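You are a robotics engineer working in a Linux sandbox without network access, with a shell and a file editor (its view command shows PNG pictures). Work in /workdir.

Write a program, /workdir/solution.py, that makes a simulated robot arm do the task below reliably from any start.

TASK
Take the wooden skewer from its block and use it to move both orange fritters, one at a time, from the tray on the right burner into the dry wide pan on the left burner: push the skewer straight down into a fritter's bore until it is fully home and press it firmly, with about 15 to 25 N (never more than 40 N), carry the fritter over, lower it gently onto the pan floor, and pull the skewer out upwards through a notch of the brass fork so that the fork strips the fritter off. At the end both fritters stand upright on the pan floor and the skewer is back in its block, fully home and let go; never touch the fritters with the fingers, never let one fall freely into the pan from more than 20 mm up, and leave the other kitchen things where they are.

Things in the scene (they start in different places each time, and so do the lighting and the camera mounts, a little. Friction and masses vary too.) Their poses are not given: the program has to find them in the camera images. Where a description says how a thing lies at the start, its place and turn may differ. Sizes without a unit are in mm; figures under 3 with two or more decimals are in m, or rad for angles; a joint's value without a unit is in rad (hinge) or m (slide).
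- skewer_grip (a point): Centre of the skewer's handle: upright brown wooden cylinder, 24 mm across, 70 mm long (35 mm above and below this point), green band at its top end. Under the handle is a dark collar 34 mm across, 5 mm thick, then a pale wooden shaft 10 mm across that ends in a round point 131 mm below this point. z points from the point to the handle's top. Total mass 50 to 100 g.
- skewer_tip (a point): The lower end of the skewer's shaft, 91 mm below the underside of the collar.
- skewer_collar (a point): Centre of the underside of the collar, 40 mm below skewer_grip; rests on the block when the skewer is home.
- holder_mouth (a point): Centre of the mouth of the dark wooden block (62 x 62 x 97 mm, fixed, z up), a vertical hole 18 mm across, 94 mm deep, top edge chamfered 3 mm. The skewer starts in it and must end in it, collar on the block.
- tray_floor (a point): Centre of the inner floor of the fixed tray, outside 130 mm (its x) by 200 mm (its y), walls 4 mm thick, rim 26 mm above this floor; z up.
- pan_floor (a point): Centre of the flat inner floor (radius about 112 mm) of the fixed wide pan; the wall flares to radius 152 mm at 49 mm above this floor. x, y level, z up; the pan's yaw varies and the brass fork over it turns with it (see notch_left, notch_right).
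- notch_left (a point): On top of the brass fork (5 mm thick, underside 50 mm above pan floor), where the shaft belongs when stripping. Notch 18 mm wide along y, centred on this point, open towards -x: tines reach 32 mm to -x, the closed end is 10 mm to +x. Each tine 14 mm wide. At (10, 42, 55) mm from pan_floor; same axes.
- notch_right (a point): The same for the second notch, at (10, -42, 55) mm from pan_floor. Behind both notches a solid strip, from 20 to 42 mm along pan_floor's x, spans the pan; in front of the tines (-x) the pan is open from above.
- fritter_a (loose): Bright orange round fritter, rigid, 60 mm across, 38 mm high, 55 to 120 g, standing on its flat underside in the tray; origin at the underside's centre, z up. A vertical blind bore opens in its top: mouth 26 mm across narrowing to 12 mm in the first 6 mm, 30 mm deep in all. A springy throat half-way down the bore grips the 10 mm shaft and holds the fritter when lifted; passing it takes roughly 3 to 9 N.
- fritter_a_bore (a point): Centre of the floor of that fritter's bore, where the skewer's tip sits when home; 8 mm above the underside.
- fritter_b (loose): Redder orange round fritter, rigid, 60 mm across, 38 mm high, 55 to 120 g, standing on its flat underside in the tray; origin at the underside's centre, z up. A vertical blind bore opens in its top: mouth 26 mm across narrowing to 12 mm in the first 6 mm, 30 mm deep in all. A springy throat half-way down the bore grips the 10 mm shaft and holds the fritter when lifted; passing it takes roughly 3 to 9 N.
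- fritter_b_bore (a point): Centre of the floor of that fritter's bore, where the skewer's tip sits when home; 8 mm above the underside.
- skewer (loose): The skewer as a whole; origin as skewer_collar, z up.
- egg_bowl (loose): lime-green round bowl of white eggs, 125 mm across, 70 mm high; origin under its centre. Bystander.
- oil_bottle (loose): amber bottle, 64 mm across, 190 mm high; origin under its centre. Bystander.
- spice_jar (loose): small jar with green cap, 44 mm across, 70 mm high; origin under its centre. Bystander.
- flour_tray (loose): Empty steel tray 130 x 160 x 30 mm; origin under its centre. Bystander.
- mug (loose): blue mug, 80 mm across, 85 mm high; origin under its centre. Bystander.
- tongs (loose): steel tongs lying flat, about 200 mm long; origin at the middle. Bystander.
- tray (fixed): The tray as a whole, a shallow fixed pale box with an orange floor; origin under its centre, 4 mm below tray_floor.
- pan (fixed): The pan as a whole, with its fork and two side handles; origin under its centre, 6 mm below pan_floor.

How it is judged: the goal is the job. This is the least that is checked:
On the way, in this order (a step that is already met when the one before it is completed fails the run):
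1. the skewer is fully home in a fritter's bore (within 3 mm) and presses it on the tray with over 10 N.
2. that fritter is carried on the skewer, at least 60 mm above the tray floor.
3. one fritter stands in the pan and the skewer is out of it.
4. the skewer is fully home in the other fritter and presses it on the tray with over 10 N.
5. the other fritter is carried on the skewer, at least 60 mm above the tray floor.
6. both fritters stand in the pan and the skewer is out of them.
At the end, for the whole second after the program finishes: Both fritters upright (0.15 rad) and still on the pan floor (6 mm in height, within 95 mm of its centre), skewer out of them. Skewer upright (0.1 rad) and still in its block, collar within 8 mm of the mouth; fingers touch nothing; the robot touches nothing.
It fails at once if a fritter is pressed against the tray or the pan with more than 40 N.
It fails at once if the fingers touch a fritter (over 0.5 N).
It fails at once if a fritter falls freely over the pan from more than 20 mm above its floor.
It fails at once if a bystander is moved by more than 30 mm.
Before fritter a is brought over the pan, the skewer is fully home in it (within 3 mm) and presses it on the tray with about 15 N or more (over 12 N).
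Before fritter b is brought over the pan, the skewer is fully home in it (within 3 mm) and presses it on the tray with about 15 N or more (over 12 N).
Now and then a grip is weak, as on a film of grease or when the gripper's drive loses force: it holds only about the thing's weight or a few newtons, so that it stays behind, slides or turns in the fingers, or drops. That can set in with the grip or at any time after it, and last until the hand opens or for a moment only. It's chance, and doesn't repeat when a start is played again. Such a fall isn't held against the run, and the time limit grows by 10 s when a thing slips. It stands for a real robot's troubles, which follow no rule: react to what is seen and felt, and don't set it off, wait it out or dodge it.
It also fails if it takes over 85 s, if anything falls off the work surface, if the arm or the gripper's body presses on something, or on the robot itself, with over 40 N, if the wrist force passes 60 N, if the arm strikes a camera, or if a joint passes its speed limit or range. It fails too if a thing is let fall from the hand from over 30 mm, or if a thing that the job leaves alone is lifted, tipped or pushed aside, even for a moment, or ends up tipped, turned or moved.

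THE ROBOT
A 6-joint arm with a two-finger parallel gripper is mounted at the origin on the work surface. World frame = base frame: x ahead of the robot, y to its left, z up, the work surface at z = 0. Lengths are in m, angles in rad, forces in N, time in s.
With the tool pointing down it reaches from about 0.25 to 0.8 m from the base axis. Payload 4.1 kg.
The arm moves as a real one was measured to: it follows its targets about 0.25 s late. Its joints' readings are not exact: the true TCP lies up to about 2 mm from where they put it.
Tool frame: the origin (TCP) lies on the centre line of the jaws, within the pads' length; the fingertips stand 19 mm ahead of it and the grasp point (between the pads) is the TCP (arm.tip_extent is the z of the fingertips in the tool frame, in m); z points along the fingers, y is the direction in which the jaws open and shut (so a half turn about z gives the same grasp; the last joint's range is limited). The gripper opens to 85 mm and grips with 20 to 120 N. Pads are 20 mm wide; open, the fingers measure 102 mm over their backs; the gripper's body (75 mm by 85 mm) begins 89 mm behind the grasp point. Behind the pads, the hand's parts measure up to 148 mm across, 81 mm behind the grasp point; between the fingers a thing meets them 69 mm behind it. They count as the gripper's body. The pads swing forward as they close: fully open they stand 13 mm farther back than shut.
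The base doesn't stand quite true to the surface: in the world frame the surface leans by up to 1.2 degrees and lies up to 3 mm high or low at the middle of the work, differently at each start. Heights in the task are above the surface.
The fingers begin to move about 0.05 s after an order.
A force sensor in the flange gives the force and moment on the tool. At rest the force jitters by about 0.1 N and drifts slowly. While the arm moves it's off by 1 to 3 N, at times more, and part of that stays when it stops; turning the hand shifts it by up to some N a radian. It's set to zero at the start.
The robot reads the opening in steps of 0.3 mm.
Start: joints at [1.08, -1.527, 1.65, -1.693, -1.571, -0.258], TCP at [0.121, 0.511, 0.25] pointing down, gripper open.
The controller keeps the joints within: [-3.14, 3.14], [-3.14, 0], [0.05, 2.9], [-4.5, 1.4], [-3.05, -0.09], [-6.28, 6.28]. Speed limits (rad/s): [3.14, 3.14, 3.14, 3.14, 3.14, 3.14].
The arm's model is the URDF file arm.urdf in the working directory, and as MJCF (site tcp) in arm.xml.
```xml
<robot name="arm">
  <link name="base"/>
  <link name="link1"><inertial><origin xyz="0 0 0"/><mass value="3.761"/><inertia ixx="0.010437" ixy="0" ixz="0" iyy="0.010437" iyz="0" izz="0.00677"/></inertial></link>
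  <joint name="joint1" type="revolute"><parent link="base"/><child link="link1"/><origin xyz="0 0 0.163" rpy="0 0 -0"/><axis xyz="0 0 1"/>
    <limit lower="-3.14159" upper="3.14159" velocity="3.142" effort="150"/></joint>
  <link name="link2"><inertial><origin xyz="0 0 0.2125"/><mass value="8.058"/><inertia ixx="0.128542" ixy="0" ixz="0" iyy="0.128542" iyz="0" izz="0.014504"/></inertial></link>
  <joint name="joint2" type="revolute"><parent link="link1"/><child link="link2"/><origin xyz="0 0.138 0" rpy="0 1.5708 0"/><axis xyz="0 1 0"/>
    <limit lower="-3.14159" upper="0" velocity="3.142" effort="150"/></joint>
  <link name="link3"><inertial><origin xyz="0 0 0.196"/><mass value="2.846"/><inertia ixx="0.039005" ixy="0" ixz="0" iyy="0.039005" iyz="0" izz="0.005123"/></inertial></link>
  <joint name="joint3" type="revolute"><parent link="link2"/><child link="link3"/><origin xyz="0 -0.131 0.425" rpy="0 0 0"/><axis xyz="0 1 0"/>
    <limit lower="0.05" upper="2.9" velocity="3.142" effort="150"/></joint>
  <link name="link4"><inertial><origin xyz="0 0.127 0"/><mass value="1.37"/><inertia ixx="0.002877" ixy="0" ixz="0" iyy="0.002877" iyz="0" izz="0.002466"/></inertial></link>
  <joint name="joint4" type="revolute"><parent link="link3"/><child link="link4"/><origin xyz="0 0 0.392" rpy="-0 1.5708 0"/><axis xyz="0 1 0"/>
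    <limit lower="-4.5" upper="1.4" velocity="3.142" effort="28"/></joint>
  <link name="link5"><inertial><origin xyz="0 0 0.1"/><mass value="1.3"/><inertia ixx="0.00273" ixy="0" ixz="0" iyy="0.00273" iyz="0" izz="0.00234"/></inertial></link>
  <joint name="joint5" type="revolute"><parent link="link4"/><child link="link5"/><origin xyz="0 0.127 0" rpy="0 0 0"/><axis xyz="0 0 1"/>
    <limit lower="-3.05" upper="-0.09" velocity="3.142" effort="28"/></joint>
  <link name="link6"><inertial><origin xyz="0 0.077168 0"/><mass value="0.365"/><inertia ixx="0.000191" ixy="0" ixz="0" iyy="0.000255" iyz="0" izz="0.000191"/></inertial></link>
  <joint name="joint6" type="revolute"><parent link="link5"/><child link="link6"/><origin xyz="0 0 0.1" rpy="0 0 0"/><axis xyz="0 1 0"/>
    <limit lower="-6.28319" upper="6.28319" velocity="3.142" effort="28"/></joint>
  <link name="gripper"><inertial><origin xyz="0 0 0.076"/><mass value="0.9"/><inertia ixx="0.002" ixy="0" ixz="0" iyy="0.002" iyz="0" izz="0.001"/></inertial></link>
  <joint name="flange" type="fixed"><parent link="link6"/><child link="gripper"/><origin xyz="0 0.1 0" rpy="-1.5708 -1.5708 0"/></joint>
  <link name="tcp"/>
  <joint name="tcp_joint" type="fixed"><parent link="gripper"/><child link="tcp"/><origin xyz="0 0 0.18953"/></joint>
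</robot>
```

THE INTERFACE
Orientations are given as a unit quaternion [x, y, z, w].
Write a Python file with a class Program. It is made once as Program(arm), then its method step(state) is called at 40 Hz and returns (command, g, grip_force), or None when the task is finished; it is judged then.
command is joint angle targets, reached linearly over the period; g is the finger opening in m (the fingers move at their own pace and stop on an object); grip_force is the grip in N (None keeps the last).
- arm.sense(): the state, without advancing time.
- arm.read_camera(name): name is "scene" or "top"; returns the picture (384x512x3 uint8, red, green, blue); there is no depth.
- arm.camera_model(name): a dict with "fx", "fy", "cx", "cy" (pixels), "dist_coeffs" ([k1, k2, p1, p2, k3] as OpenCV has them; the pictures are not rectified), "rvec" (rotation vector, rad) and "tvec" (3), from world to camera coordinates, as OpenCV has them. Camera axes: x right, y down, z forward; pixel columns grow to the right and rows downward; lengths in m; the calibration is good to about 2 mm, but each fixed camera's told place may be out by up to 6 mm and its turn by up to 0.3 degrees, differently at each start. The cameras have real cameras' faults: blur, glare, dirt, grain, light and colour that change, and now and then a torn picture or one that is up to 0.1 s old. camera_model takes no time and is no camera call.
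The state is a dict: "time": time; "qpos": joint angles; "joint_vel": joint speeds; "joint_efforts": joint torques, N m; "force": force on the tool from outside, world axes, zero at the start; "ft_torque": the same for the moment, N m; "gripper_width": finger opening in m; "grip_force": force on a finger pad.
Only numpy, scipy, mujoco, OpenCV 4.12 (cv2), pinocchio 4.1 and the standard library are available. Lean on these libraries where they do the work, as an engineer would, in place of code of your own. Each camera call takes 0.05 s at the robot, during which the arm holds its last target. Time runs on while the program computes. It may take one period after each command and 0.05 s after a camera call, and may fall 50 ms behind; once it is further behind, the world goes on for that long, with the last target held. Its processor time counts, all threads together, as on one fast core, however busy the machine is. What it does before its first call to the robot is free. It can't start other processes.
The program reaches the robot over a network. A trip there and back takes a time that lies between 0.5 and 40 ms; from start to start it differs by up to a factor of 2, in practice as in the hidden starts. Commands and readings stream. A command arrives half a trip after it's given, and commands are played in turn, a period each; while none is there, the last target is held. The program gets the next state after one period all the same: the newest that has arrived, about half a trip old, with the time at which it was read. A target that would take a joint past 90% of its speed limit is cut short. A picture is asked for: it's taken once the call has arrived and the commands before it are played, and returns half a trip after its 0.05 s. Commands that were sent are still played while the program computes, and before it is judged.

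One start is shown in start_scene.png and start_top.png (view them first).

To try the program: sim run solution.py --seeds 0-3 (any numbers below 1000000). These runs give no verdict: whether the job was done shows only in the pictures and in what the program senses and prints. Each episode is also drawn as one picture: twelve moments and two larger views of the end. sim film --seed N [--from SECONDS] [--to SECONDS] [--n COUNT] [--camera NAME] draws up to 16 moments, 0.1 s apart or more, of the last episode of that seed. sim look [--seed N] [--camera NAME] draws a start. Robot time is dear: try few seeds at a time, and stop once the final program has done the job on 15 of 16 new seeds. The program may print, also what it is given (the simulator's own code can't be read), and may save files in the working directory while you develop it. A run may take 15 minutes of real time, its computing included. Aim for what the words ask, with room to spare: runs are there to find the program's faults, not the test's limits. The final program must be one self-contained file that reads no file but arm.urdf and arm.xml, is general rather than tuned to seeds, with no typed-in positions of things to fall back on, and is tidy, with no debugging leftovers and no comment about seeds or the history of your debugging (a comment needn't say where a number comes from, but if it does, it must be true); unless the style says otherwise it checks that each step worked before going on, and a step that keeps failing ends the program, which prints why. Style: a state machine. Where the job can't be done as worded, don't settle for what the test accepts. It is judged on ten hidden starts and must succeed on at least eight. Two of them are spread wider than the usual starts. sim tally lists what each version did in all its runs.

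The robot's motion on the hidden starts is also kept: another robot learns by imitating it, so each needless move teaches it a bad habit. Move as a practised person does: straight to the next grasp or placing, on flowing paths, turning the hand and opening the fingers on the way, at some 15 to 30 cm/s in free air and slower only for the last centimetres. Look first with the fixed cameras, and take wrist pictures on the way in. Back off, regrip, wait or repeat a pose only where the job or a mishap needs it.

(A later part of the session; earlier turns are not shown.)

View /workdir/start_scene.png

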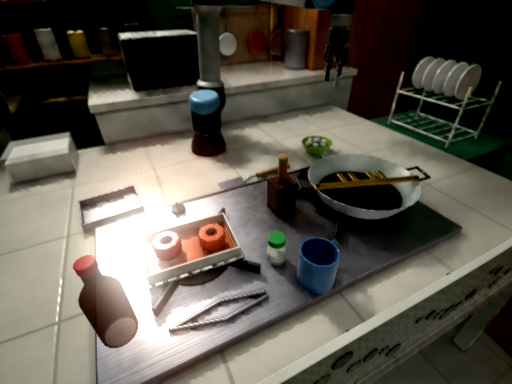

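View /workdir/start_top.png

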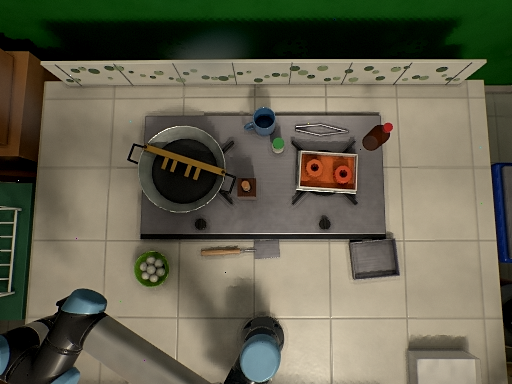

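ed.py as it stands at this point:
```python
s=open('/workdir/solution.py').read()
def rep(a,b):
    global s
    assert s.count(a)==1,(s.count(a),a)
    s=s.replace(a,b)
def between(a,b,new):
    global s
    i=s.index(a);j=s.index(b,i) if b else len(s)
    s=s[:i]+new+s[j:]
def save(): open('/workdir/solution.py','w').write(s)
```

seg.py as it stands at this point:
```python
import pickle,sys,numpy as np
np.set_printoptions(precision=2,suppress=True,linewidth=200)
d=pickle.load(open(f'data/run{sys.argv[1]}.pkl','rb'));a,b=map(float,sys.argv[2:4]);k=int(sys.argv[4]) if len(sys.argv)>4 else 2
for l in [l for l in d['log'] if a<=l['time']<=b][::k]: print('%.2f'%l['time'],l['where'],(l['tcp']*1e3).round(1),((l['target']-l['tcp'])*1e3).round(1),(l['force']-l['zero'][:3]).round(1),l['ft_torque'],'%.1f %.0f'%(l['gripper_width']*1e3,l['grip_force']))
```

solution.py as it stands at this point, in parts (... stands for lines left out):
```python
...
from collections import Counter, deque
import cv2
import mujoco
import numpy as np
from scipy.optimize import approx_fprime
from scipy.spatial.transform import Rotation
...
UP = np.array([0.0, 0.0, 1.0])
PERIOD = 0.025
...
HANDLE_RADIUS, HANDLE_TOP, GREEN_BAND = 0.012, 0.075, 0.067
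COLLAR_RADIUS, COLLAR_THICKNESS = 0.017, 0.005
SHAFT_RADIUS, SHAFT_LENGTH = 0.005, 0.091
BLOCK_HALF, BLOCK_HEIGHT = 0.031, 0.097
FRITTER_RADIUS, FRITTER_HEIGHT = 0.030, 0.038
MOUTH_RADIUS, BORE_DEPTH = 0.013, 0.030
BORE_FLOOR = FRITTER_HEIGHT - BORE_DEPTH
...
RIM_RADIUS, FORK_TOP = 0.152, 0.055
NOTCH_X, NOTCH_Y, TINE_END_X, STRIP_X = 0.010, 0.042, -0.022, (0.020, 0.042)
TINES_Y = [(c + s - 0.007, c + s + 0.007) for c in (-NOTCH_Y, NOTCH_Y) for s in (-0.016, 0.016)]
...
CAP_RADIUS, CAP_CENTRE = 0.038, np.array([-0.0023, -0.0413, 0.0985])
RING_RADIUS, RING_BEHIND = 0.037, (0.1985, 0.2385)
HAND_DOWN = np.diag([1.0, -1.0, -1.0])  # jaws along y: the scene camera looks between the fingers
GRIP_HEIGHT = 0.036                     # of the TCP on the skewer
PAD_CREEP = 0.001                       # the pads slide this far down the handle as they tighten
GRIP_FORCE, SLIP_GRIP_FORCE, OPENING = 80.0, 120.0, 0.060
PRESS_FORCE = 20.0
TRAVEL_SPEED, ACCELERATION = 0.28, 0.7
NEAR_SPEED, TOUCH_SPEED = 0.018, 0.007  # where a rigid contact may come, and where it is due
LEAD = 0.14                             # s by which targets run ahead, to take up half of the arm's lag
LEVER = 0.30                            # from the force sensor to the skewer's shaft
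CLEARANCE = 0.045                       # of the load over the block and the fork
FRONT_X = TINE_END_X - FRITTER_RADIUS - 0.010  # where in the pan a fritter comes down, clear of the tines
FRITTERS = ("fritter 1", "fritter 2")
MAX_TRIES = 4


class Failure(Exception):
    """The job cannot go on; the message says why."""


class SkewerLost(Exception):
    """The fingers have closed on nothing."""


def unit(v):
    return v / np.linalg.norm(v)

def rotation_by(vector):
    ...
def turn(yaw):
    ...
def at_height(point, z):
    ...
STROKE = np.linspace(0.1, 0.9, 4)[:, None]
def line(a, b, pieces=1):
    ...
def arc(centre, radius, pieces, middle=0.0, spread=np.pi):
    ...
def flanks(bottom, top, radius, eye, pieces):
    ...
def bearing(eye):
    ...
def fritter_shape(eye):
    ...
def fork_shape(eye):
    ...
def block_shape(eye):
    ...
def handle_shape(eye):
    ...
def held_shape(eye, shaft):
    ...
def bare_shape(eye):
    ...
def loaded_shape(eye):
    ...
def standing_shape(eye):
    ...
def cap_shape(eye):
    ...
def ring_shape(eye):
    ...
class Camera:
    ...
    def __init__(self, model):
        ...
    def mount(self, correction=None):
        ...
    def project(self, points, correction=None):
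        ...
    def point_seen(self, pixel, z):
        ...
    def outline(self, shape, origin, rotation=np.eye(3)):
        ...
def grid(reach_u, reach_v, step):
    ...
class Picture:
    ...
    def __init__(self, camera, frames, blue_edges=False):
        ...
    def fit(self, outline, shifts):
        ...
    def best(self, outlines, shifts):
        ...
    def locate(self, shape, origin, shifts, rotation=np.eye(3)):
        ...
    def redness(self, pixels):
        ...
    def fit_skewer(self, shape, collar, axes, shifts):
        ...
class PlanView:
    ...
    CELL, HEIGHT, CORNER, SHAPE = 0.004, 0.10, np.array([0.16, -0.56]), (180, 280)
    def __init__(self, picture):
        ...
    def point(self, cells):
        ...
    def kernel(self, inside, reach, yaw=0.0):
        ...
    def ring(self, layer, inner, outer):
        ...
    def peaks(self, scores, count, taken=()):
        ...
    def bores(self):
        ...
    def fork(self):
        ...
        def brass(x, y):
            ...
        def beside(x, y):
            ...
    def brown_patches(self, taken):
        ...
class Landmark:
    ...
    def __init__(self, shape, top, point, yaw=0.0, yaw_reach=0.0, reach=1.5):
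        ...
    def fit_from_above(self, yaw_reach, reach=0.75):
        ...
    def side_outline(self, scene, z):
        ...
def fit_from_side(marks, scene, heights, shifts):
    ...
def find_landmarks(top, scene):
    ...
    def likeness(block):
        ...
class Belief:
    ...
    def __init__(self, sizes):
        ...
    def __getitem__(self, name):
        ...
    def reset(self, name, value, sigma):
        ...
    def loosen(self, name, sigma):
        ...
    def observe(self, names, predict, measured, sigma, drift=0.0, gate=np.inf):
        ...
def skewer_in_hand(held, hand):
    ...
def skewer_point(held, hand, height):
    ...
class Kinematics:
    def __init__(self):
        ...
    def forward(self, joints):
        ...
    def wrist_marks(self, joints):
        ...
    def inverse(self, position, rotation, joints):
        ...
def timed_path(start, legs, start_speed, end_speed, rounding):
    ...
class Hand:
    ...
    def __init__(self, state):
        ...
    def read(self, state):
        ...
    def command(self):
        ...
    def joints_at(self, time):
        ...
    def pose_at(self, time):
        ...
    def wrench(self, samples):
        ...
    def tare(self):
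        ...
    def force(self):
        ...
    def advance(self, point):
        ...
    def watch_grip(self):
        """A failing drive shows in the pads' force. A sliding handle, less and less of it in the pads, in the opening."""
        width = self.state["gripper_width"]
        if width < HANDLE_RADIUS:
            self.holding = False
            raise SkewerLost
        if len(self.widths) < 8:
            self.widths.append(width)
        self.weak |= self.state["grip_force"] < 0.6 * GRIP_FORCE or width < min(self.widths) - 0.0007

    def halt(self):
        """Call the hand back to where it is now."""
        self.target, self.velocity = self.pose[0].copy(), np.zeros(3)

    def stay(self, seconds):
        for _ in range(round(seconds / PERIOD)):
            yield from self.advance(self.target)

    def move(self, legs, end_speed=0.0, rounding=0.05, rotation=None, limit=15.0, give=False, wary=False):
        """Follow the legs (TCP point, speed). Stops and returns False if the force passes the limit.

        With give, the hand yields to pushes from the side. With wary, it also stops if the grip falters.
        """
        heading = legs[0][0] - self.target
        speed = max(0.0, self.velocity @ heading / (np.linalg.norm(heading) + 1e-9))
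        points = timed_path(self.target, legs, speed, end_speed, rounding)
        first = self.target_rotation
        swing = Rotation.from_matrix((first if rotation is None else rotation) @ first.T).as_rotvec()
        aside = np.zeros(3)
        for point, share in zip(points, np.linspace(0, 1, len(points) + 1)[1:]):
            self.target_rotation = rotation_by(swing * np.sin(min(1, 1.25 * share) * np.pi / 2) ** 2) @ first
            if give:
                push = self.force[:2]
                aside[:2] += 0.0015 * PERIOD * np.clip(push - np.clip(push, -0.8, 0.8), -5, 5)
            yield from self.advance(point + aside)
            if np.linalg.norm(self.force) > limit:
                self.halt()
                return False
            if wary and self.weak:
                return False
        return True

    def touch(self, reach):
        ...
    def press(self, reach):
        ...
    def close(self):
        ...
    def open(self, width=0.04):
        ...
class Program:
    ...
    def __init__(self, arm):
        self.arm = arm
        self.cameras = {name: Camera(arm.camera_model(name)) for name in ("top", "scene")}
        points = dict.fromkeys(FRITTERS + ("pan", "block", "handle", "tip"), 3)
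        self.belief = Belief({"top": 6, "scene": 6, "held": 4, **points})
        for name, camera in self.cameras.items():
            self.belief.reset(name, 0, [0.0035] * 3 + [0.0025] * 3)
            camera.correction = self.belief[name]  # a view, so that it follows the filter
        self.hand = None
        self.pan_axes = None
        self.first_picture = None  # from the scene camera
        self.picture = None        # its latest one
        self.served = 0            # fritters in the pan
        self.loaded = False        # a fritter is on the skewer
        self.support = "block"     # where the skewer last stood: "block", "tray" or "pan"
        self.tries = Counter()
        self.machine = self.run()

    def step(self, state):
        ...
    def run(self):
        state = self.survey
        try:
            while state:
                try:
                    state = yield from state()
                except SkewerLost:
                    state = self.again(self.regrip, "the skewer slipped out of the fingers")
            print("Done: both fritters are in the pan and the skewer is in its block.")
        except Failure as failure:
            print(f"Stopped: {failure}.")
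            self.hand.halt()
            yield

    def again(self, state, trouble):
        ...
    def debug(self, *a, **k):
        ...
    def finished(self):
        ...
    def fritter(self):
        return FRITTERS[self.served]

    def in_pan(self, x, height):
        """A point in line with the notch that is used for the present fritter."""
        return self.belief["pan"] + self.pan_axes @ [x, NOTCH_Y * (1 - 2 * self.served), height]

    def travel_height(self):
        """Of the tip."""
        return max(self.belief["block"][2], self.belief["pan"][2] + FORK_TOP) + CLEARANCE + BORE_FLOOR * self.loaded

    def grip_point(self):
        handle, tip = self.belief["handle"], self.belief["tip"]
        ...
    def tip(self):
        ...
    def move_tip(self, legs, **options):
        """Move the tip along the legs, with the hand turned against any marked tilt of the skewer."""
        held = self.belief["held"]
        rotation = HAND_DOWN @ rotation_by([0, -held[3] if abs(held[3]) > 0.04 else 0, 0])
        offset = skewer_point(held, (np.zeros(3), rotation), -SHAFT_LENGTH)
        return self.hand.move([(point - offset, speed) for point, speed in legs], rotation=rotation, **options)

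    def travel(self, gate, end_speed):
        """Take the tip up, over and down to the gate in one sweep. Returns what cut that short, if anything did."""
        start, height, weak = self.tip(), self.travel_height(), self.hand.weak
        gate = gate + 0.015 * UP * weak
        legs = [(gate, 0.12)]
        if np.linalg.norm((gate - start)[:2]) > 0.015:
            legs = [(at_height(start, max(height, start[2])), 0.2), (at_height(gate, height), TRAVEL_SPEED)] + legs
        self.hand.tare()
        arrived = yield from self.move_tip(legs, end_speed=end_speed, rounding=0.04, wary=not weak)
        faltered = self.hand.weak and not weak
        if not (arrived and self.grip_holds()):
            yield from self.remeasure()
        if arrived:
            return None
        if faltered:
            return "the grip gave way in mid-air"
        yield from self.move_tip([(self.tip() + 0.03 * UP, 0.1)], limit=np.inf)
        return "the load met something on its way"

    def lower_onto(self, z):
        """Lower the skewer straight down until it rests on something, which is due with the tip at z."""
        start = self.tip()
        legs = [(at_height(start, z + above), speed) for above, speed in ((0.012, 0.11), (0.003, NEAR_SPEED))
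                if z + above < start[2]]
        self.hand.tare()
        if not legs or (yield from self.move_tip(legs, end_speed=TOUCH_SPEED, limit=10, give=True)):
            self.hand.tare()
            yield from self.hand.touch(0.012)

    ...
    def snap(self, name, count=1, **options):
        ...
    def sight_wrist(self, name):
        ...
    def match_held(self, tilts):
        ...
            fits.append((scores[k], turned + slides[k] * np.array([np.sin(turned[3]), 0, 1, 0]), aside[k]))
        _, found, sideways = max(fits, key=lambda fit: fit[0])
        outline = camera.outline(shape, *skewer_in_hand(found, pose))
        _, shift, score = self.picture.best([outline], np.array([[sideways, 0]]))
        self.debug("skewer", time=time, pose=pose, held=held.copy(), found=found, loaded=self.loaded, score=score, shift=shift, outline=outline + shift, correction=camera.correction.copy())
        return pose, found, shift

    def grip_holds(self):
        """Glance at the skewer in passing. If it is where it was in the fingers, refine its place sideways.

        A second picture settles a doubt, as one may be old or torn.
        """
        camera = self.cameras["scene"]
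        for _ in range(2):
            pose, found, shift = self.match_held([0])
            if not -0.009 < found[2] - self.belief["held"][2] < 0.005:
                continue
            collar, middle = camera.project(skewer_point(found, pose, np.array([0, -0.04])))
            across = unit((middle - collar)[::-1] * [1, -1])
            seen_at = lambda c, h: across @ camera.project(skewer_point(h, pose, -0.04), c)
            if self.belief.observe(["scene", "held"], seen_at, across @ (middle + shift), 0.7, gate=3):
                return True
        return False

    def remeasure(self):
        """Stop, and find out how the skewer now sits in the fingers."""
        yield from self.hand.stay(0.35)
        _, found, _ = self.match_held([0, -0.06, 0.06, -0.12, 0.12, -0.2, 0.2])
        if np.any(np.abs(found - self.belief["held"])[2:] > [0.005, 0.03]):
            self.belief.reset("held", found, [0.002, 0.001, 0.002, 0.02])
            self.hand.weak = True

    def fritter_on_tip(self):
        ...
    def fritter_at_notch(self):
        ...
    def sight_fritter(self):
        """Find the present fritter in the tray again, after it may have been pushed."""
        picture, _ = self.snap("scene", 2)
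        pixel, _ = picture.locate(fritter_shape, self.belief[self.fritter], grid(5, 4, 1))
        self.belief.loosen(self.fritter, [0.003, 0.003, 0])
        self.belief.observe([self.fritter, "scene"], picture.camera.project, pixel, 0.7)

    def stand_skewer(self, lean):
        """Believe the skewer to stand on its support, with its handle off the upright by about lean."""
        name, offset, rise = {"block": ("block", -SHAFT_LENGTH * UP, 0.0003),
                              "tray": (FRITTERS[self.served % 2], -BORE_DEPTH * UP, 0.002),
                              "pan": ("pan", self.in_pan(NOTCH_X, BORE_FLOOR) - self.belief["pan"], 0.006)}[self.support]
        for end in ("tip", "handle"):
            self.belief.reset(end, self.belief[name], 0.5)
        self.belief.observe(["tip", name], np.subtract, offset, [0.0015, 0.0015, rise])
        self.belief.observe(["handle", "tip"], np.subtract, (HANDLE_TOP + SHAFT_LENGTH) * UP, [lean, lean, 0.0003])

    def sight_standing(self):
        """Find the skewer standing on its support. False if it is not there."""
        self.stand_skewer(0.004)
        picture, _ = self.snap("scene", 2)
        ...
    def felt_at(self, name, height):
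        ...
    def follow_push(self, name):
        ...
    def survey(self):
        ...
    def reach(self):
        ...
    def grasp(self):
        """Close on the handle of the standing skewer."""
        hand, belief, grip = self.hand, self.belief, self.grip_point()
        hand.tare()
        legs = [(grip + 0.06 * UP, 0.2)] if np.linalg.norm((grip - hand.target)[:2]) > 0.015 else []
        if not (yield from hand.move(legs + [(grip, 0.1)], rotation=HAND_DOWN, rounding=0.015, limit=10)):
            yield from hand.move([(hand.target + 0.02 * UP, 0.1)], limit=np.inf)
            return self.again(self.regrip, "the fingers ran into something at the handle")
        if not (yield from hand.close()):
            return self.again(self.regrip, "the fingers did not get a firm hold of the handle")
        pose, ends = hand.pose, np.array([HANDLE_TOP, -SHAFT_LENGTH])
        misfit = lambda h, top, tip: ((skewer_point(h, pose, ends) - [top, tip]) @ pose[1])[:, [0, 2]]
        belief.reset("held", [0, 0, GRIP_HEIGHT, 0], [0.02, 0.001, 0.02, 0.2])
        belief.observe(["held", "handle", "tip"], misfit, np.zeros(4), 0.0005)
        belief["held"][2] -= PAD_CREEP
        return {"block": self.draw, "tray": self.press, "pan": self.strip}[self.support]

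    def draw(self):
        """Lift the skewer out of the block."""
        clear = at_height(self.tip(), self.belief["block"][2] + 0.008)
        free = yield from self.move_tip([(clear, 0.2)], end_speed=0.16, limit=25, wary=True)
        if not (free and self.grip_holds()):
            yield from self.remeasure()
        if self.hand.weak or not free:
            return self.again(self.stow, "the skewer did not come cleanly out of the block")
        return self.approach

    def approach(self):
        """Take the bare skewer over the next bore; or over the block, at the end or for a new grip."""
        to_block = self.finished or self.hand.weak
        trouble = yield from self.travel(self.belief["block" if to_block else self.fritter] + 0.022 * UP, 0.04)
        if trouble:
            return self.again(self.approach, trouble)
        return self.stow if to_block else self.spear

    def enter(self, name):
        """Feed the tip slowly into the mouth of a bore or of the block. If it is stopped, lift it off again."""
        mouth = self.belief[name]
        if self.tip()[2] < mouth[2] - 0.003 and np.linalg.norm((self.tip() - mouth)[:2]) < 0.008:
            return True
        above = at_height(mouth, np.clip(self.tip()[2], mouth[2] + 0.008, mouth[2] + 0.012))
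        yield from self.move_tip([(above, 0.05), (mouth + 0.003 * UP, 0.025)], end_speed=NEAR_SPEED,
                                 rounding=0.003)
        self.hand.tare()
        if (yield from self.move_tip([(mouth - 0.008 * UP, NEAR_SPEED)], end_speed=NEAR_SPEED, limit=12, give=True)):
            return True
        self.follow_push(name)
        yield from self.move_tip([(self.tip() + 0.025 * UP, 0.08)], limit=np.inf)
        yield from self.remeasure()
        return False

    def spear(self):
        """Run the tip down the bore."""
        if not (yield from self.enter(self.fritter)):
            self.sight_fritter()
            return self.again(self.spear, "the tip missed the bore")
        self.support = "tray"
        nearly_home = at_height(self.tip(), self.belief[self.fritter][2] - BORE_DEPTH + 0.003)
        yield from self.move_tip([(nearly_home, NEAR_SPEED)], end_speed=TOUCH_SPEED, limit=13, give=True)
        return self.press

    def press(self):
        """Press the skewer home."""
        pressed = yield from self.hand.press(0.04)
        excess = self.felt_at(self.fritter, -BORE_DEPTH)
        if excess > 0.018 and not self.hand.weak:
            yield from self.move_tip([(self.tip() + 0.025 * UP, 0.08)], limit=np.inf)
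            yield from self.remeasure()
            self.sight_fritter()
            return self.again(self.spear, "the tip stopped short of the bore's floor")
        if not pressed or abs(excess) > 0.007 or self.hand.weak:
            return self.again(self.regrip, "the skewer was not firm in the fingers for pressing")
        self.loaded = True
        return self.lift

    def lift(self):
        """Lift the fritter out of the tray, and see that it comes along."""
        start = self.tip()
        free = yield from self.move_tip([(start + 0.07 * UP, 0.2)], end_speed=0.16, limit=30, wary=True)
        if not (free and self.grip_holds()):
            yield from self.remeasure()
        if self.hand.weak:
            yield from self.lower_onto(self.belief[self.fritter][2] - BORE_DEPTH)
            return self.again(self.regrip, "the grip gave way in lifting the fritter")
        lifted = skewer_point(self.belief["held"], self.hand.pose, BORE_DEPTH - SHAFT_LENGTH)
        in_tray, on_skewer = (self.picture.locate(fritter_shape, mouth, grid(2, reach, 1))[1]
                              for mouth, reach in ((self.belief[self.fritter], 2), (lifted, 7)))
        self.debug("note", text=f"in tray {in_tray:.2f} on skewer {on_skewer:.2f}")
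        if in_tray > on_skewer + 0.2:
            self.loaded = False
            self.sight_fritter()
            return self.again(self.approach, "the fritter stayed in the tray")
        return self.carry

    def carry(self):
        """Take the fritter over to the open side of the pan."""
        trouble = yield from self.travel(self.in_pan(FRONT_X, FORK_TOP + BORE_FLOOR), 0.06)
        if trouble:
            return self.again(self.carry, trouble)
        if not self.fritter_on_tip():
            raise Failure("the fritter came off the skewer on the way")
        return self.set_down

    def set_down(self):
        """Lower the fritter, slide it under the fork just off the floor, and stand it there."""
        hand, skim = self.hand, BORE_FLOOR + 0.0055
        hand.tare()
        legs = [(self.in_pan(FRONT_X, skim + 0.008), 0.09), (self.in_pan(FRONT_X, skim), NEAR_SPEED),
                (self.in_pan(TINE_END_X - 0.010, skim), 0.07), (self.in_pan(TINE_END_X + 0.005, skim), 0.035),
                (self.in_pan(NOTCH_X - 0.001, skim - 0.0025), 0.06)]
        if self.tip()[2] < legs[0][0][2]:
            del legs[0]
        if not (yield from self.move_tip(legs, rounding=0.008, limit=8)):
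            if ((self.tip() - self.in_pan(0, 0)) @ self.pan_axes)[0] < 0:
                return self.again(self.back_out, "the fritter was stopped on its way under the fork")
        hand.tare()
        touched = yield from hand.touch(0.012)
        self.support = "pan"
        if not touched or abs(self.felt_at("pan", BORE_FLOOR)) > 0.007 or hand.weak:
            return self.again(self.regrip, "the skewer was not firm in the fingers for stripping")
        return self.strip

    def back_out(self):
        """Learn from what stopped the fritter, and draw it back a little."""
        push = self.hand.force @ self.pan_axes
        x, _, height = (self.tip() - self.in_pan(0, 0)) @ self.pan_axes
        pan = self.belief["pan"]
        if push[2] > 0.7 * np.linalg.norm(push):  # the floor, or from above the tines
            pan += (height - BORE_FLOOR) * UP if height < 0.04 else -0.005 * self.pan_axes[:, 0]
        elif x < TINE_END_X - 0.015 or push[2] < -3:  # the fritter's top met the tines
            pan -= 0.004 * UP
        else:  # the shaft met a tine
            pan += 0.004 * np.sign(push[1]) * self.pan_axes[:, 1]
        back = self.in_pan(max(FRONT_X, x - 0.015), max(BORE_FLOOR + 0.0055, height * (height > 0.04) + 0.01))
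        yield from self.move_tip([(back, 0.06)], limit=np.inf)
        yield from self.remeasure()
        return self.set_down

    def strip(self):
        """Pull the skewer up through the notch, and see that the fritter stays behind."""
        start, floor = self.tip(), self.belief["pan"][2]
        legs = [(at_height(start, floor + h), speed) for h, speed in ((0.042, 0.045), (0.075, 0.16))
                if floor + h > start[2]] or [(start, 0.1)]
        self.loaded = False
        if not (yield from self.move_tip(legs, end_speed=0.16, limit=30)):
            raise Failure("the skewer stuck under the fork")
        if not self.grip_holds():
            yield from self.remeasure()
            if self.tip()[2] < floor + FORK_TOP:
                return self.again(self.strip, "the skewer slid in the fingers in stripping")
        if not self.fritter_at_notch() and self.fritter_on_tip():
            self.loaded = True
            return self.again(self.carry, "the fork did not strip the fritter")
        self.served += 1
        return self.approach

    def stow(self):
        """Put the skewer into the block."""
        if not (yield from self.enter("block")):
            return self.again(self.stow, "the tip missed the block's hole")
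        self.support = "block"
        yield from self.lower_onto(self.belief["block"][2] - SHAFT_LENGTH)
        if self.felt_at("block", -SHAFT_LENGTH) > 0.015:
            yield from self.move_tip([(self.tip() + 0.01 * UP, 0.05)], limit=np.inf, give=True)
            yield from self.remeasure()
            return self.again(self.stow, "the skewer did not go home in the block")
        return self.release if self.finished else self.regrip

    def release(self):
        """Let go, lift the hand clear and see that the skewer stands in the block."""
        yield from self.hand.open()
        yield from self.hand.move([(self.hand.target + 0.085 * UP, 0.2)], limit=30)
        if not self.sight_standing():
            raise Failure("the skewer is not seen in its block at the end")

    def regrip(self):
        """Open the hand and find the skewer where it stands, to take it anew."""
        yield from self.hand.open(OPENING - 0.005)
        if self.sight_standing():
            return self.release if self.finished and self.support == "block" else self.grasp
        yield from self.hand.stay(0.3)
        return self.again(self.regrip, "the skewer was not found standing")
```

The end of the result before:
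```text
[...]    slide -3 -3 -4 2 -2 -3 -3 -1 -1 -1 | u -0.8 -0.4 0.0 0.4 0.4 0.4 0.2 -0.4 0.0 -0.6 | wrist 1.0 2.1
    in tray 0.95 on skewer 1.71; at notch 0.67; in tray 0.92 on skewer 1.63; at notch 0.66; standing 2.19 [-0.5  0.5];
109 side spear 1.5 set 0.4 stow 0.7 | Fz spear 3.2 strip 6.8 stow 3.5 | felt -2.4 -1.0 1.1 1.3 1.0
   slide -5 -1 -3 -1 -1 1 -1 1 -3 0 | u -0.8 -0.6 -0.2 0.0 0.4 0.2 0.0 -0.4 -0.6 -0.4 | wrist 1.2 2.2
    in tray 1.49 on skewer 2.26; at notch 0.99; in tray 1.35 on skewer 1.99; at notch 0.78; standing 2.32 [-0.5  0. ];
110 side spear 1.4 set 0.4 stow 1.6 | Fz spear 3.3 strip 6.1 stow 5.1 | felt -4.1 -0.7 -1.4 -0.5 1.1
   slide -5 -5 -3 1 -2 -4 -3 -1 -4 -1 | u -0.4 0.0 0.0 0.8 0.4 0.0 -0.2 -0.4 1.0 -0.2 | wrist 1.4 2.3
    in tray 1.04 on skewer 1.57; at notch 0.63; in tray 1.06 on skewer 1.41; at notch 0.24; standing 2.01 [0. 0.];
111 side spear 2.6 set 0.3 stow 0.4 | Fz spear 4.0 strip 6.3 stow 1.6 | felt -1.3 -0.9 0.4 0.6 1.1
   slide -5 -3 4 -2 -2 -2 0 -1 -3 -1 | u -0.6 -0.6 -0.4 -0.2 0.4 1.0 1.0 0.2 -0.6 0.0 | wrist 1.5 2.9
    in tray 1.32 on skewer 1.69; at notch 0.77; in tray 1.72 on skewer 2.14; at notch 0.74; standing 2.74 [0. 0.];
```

```bash
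cd /workdir; . ./inj.sh; inj 16 "[('approach',0,0.6,'ticks',30)]" | head -8; inj 17 "[('carry',0,0.6,'ticks',30)]"| head -8;  inj 18 "[('carry',0,1.9,'ticks',30)]"| head -8; inj 19 "[('approach',1,1.5,'ticks',30)]"| head -8; python - <<'E'
import cv2,glob,os,numpy as np
r=[cv2.imread(max(glob.glob(f'pics/film_*_{s}.png'),key=os.path.getmtime))[675:] for s in(16,17,18,19)]
cv2.imwrite('pics/z.png',np.vstack(r))
E
```

View /workdir/pics/z.png

```text
seed 16: ran (10.3 s, 0.46 s of it while the program computed)
  peaks (forces smoothed over 0.04 s; joint_speed as a share of its limit): {'wrist_N': 2.47, 'joint_speed': 0.24}
    INJECT ('approach', 0, 0.6, 'ticks', 30) 5.93
    At 6.9 s the skewer slipped out of the fingers.
    At 7.7 s the skewer was not found standing.
    At 8.1 s the skewer was not found standing.
    At 8.6 s the skewer was not found standing.
    Stopped: the skewer was not found standing, 4 times over.
seed 17: ran (16.14 s, 0.44 s of it while the program computed)
  peaks (forces smoothed over 0.04 s; joint_speed as a share of its limit): {'wrist_N': 18.98, 'joint_speed': 0.24}
    INJECT ('carry', 0, 0.6, 'ticks', 30) 11.77
    At 12.7 s the skewer slipped out of the fingers.
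    At 13.5 s the skewer was not found standing.
    At 14.0 s the skewer was not found standing.
    At 14.4 s the skewer was not found standing.
    Stopped: the skewer was not found standing, 4 times over.
seed 18: ran (17.39 s, 0.43 s of it while the program computed)
  peaks (forces smoothed over 0.04 s; joint_speed as a share of its limit): {'wrist_N': 18.83, 'joint_speed': 0.2}
    INJECT ('carry', 0, 1.9, 'ticks', 30) 12.92
    At 13.9 s the skewer slipped out of the fingers.
    At 14.8 s the skewer was not found standing.
    At 15.2 s the skewer was not found standing.
    At 15.6 s the skewer was not found standing.
    Stopped: the skewer was not found standing, 4 times over.
seed 19: ran (23.12 s, 0.38 s of it while the program computed)
  peaks (forces smoothed over 0.04 s; joint_speed as a share of its limit): {'wrist_N': 18.92, 'joint_speed': 0.23}
    INJECT ('approach', 1, 1.5, 'ticks', 30) 18.74
    At 19.7 s the skewer slipped out of the fingers.
    At 20.5 s the skewer was not found standing.
    At 20.9 s the skewer was not found standing.
    At 21.4 s the skewer was not found standing.
    Stopped: the skewer was not found standing, 4 times over.
Exception ignored on flushing sys.stdout:
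BrokenPipeError: [Errno 32] Broken pipe
Exception ignored on flushing sys.stdout:
BrokenPipeError: [Errno 32] Broken pipe
Exception ignored on flushing sys.stdout:
BrokenPipeError: [Errno 32] Broken pipe
Exception ignored on flushing sys.stdout:
BrokenPipeError: [Errno 32] Broken pipe
```

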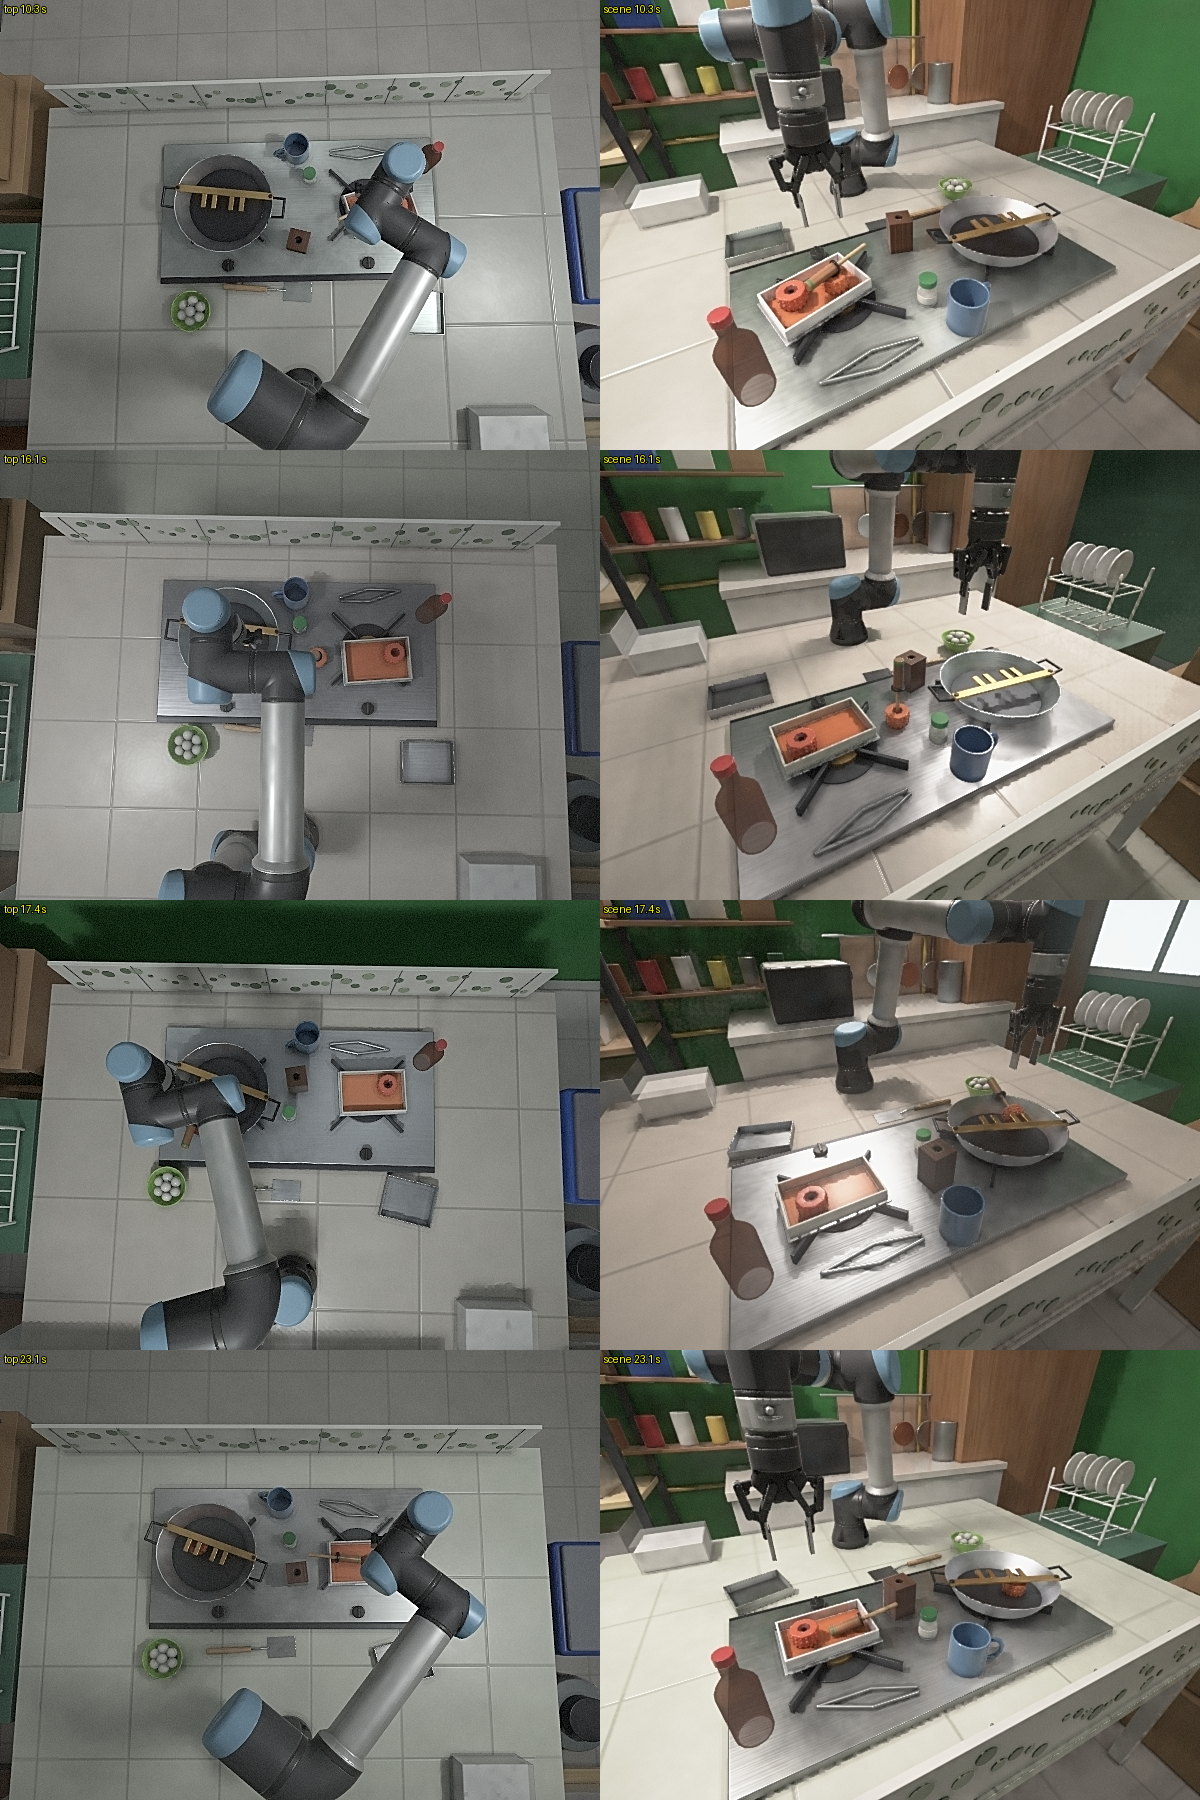

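```bash
cd /workdir; python - <<'E'
from ed import *
rep('''class SkewerLost''','''class GripFaltered(Exception):
    """The grip has just weakened, or the handle has begun to slide."""


class SkewerLost''')
rep('''        self.weak |= self.state["grip_force"] < 0.6 * GRIP_FORCE or width < min(self.widths) - 0.0007
''','''        if not self.weak and (self.state["grip_force"] < 0.6 * GRIP_FORCE or width < min(self.widths) - 0.0007):
            self.weak = True
            raise GripFaltered
''')
rep('''"""A failing drive shows in the pads' force. A sliding handle, less and less of it in the pads, in the opening."""''','''"""A failing drive shows in the pads' force; a sliding handle lets the pads sink in, and shows in the opening."""''')
rep(", give=False, wary=False):",", give=False):")
rep(" With wary, it also stops if the grip falters.","")
rep('''            if wary and self.weak:
                return False
''','')
rep('''                except SkewerLost:
''','''                except GripFaltered:
                    self.interrupted = state
                    state = self.again(self.steady, "the grip faltered")
                except SkewerLost:
''')
rep('''        self.tries = Counter()
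''','''        self.stand_x = NOTCH_X     # and where along the pan's x, if in the pan
        self.interrupted = None    # the state in which the grip faltered
        self.tries = Counter()
''')
between("    def travel(self","    def lower_onto",'''    def travel(self, gate, end_speed):
        """Take the tip up, over and down to the gate in one sweep. False if something was in the way."""
        start, height = self.tip(), self.travel_height()
        gate = gate + 0.015 * UP * self.hand.weak  # room for more sliding
        legs = [(gate, 0.12)]
        if np.linalg.norm((gate - start)[:2]) > 0.015:
            legs = [(at_height(start, max(height, start[2])), 0.2), (at_height(gate, height), TRAVEL_SPEED)] + legs
        self.hand.tare()
        if not (yield from self.move_tip(legs, end_speed=end_speed, rounding=0.04)):
            yield from self.back_off(0.03)
            return False
        yield from self.check_grip()
        return True

    def back_off(self, height):
        """Lift the skewer off what stopped it, which may have moved it in the fingers."""
        yield from self.hand.move([(self.hand.target + height * UP, 0.08)], limit=np.inf)
        yield from self.remeasure()

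''')
between("    def grip_holds","    def remeasure",'''    def check_grip(self):
        """Glance at the skewer in passing, and refine its place sideways. Stop if it has moved in the fingers.

        A second picture settles a doubt, as one may be old or torn.
        """
        camera = self.cameras["scene"]
        for _ in range(2):
            pose, found, shift = self.match_held([0])
            if not -0.009 < found[2] - self.belief["held"][2] < 0.005:
                continue
            collar, middle = camera.project(skewer_point(found, pose, np.array([0, -0.04])))
            across = unit((middle - collar)[::-1] * [1, -1])
            seen_at = lambda c, h: across @ camera.project(skewer_point(h, pose, -0.04), c)
            if self.belief.observe(["scene", "held"], seen_at, across @ (middle + shift), 0.7, gate=3):
                return
        yield from self.remeasure()

''')
between("    def stand_skewer","        for end in",'''    def stand_skewer(self, lean):
        """Believe the skewer to stand on its support, with its handle off the upright by about lean."""
        if self.support == "block":
            name, offset, rise = "block", -SHAFT_LENGTH * UP, 0.0003
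        elif self.support == "tray":
            name, offset, rise = self.fritter, -BORE_DEPTH * UP, 0.005
        else:
            name, offset, rise = "pan", self.in_pan(self.stand_x, BORE_FLOOR) - self.belief["pan"], 0.006
''')
rep('''    def travel_height''','''    def tip_in_pan(self):
        """The tip's x and height in the pan's frame."""
        return ((self.tip() - self.belief["pan"]) @ self.pan_axes)[[0, 2]]

    def travel_height''')
rep('''        return {"block": self.draw, "tray": self.press, "pan": self.strip}[self.support]
''','''        if self.support == "pan":
            return self.strip if self.stand_x > 0 else self.set_down
        return self.press if self.support == "tray" else self.draw
''')
between("    def draw(self","    def enter",'''    def draw(self):
        """Lift the skewer out of the block."""
        if not self.hand.weak:
            clear = at_height(self.tip(), self.belief["block"][2] + 0.008)
            if not (yield from self.move_tip([(clear, 0.2)], end_speed=0.16, limit=25)):
                return self.again(self.stow, "the skewer caught in the block")
            yield from self.check_grip()
        return self.again(self.stow, "the grip is too weak to take the skewer") if self.hand.weak else self.approach

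    def approach(self):
        """Take the bare skewer over the next bore; or over the block, at the end or for a new grip."""
        to_block = self.finished or self.hand.weak
        if not (yield from self.travel(self.belief["block" if to_block else self.fritter] + 0.022 * UP, 0.04)):
            return self.again(self.approach, "the skewer met something on its way")
        return self.stow if to_block else self.spear

''')
rep('''        self.follow_push(name)
        yield from self.move_tip([(self.tip() + 0.025 * UP, 0.08)], limit=np.inf)
        yield from self.remeasure()
''','''        self.follow_push(name)
        yield from self.back_off(0.025)
''')
between("    def spear(self","    def press(self):\n        \"\"\"Press the sk",'''    def spear(self):
        """Run the tip down the bore."""
        self.support = "tray"
        if not (yield from self.enter(self.fritter)):
            self.sight_fritter()
            return self.again(self.spear, "the tip missed the bore")
        depth = max(0, self.tip()[2] - (self.belief[self.fritter][2] - BORE_DEPTH + 0.003))
        yield from self.move_tip([(self.tip() - depth * UP, NEAR_SPEED)], end_speed=TOUCH_SPEED, limit=13, give=True)
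        return self.press

''')
rep('''            yield from self.move_tip([(self.tip() + 0.025 * UP, 0.08)], limit=np.inf)
            yield from self.remeasure()
            self.sight_fritter()''','''            yield from self.back_off(0.025)
            self.sight_fritter()''')
between('''        start = self.tip()
        free = yield''','''        if self.hand.weak:
            yield from self.lower_onto''','''        if not self.hand.weak:
            if not (yield from self.move_tip([(self.tip() + 0.07 * UP, 0.2)], end_speed=0.16, limit=30)):
                raise Failure("the fritter caught on something in the tray")
            yield from self.check_grip()
''')
rep("the grip gave way in lifting the fritter","the grip is too weak to lift the fritter")
between('''        trouble = yield from self.travel(self.in_pan''','''        if not self.fritter_on_tip():''','''        if not (yield from self.travel(self.in_pan(FRONT_X, FORK_TOP + BORE_FLOOR), 0.06)):
            return self.again(self.carry, "the fritter met something on its way")
''')
between("        hand, skim = self.hand","        if not touched or",'''        hand, skim = self.hand, BORE_FLOOR + 0.0055
        x, height = self.tip_in_pan()
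        self.support, self.stand_x = "pan", x
        legs = [(self.in_pan(FRONT_X, skim + 0.008), 0.09)] if height > skim + 0.008 else []
        legs.append((self.in_pan(FRONT_X if legs else x, skim), NEAR_SPEED))
        slide = [(TINE_END_X - 0.010, skim, 0.07), (TINE_END_X + 0.005, skim, 0.035), (NOTCH_X - 0.001, skim - 0.0025, 0.06)]
        legs += [(self.in_pan(to_x, to_height), speed) for to_x, to_height, speed in slide if to_x > x]
        hand.tare()
        if not (yield from self.move_tip(legs, rounding=0.008, limit=8)) and self.tip_in_pan()[0] < 0:
            return self.again(self.back_out, "the fritter was stopped on its way under the fork")
        self.stand_x = self.tip_in_pan()[0]
        hand.tare()
        touched = yield from hand.touch(0.012)
''')
rep("x, _, height = (self.tip() - self.in_pan(0, 0)) @ self.pan_axes","x, height = self.tip_in_pan()")
rep('''        if not self.grip_holds():
            yield from self.remeasure()
            if self.tip()[2] < floor + FORK_TOP:
                return self.again(self.strip, "the skewer slid in the fingers in stripping")
''','''        yield from self.check_grip()
        if self.tip()[2] < floor + FORK_TOP:
            return self.again(self.strip, "the skewer slid in the fingers in stripping")
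''')
rep('''        if not (yield from self.enter("block")):
            return self.again(self.stow, "the tip missed the block's hole")
        self.support = "block"
''','''        self.support = "block"
        if not (yield from self.enter("block")):
            return self.again(self.stow, "the tip missed the block's hole")
''')
rep('''            yield from self.move_tip([(self.tip() + 0.01 * UP, 0.05)], limit=np.inf, give=True)
            yield from self.remeasure()
''','''            yield from self.back_off(0.01)
''')
rep('''        if not self.sight_standing():
            raise Failure''','''        if not (self.sight_standing() or self.sight_standing()):
            raise Failure''')
between("    def regrip(self",None,'''    def steady(self):
        """See how the skewer sits after the grip has faltered, and take up the interrupted state from there."""
        yield from self.remeasure()
        return self.interrupted

    def regrip(self):
        """Open the hand and find the skewer where it stands, to take it anew."""
        yield from self.hand.open(OPENING - 0.005)
        for _ in range(MAX_TRIES):
            if self.sight_standing():
                return self.release if self.finished and self.support == "block" else self.grasp
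            yield from self.hand.stay(0.2)
        raise Failure(f"the skewer has fallen and does not stand upright at the {self.support}")
''')
rep('''    def release(self):
        """Let go, lift the hand clear and see that the skewer stands in the block."""
        yield from self.hand.open()
        yield from self.hand.move([(self.hand.target + 0.085 * UP, 0.2)], limit=30)
''','''    def release(self):
        """Let go, lift the hand clear and see that the skewer stands in the block."""
        yield from self.hand.open()
        clear = at_height(self.hand.target, self.belief["block"][2] + HANDLE_TOP + 0.045)
        yield from self.hand.move([(clear, 0.2)], limit=30)
''')
save()
E
cat > stress.py <<'E'
import pickle,glob,sys
from solution import *
from multiprocessing import Pool
def frames(f):
    d=pickle.load(open(f,'rb'))
    if 'img' in d: return d['cam'],{n:d['img'][n][:3] for n in d['img']}
    return d['cam'],{'top':[x['img'] for x in d['frames'][:3]],'scene':[x['img'] for x in d['frames'][3:6]]}
def deg(ims,r):
    g=np.exp(r.uniform(-.6,.45))*np.exp(r.uniform(-.12,.12,3));b=r.uniform(.01,.9);n=r.uniform(0,8);yy,xx=np.mgrid[:384,:512]
    gl=r.uniform(0,110)*np.exp(-((xx-r.uniform(150,380))**2+(yy-r.uniform(130,260))**2)/2/r.uniform(25,90)**2)[...,None]
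    return [np.clip(cv2.GaussianBlur(i.astype('f4'),(0,0),b)*g+gl+r.normal(0,n,i.shape),0,255).astype('u1') for i in ims]
def one(f):
    cam,I=frames(f);r=np.random.default_rng(len(f)+sum(map(ord,f)));out=[]
    get=lambda I:find_landmarks(*(Picture(Camera(cam[n]),I[n]) for n in('top','scene')))
    m0=get(I)
    for k in range(4):
        m=get({n:deg(I[n],r) for n in I})
        out.append(None if m is None else [round(float(np.abs(m[k].pixels[n]-m0[k].pixels[n]).max()),1) for k in m for n in('top','scene')])
    return f,out
if __name__=='__main__':
    R=Pool(4).map(one,glob.glob('data/s*.pkl')+glob.glob('data/run1??.pkl'));A=[]
    for f,o in R:
        for x in o:
            if x is None or max(x)>1.5: print(f,x)
            if x: A.append(x)
    print(len(A),np.percentile(A,95,axis=0))
E
python stress.py
cat > plot.py <<'E'
import pickle,sys,cv2,numpy as np
d=pickle.load(open(f'data/run{sys.argv[1]}.pkl','rb'));L=d['log'];t=np.array([l['time'] for l in L]);t,i=np.unique(t,return_index=True);p=np.array([l['tcp'] for l in L])[i]
v=np.linalg.norm(np.diff(p,axis=0),axis=1)/np.diff(t);im=np.full((800,1900,3),255,'u1');k=1880/t[-1]
cv2.polylines(im,[np.c_[t[1:]*k,390-v*1100].astype('i4')],0,(0,0,0));w=None
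for l in L:
    if l['where']!=w: w=l['where'];cv2.putText(im,w,(int(l['time']*k),15+int(l['time']*7)%3*14),0,.45,(0,0,200))
cv2.polylines(im,[np.c_[900-p[:,1]*1700,1100-p[:,2]*2200].astype('i4')],0,(200,0,0))
cv2.imwrite('pics/z.png',im)
E
python plot.py 105
```

View /workdir/pics/z.png

```text
data/s15.pkl [136.0, 166.3, 143.5, 184.8, 0.0, 0.0, 0.0, 0.0]
data/s9.pkl [0.2, 0.1, 0.2, 0.0, 0.0, 2.5, 0.2, 0.3]
data/s11.pkl None
data/s11.pkl None
data/s11.pkl None
data/s19.pkl [0.0, 0.0, 0.0, 0.0, 0.2, 0.2, 0.2, 9.9]
data/s2.pkl [0.0, 0.0, 0.0, 0.1, 0.0, 0.0, 99.7, 152.0]
data/s2.pkl [92.7, 123.5, 25.2, 40.0, 0.0, 0.0, 102.4, 153.6]
data/run110.pkl None
data/run110.pkl None
data/run110.pkl None
data/run105.pkl [0.0, 0.0, 0.2, 0.0, 122.2, 59.4, 0.2, 0.0]
data/run105.pkl [0.2, 0.1, 0.2, 0.1, 122.0, 59.4, 0.0, 0.2]
data/run105.pkl [0.0, 0.1, 0.4, 0.2, 121.6, 58.7, 0.2, 0.1]
122 [0.2   0.2   0.2   0.4   0.2   0.4   0.675 0.395]
```

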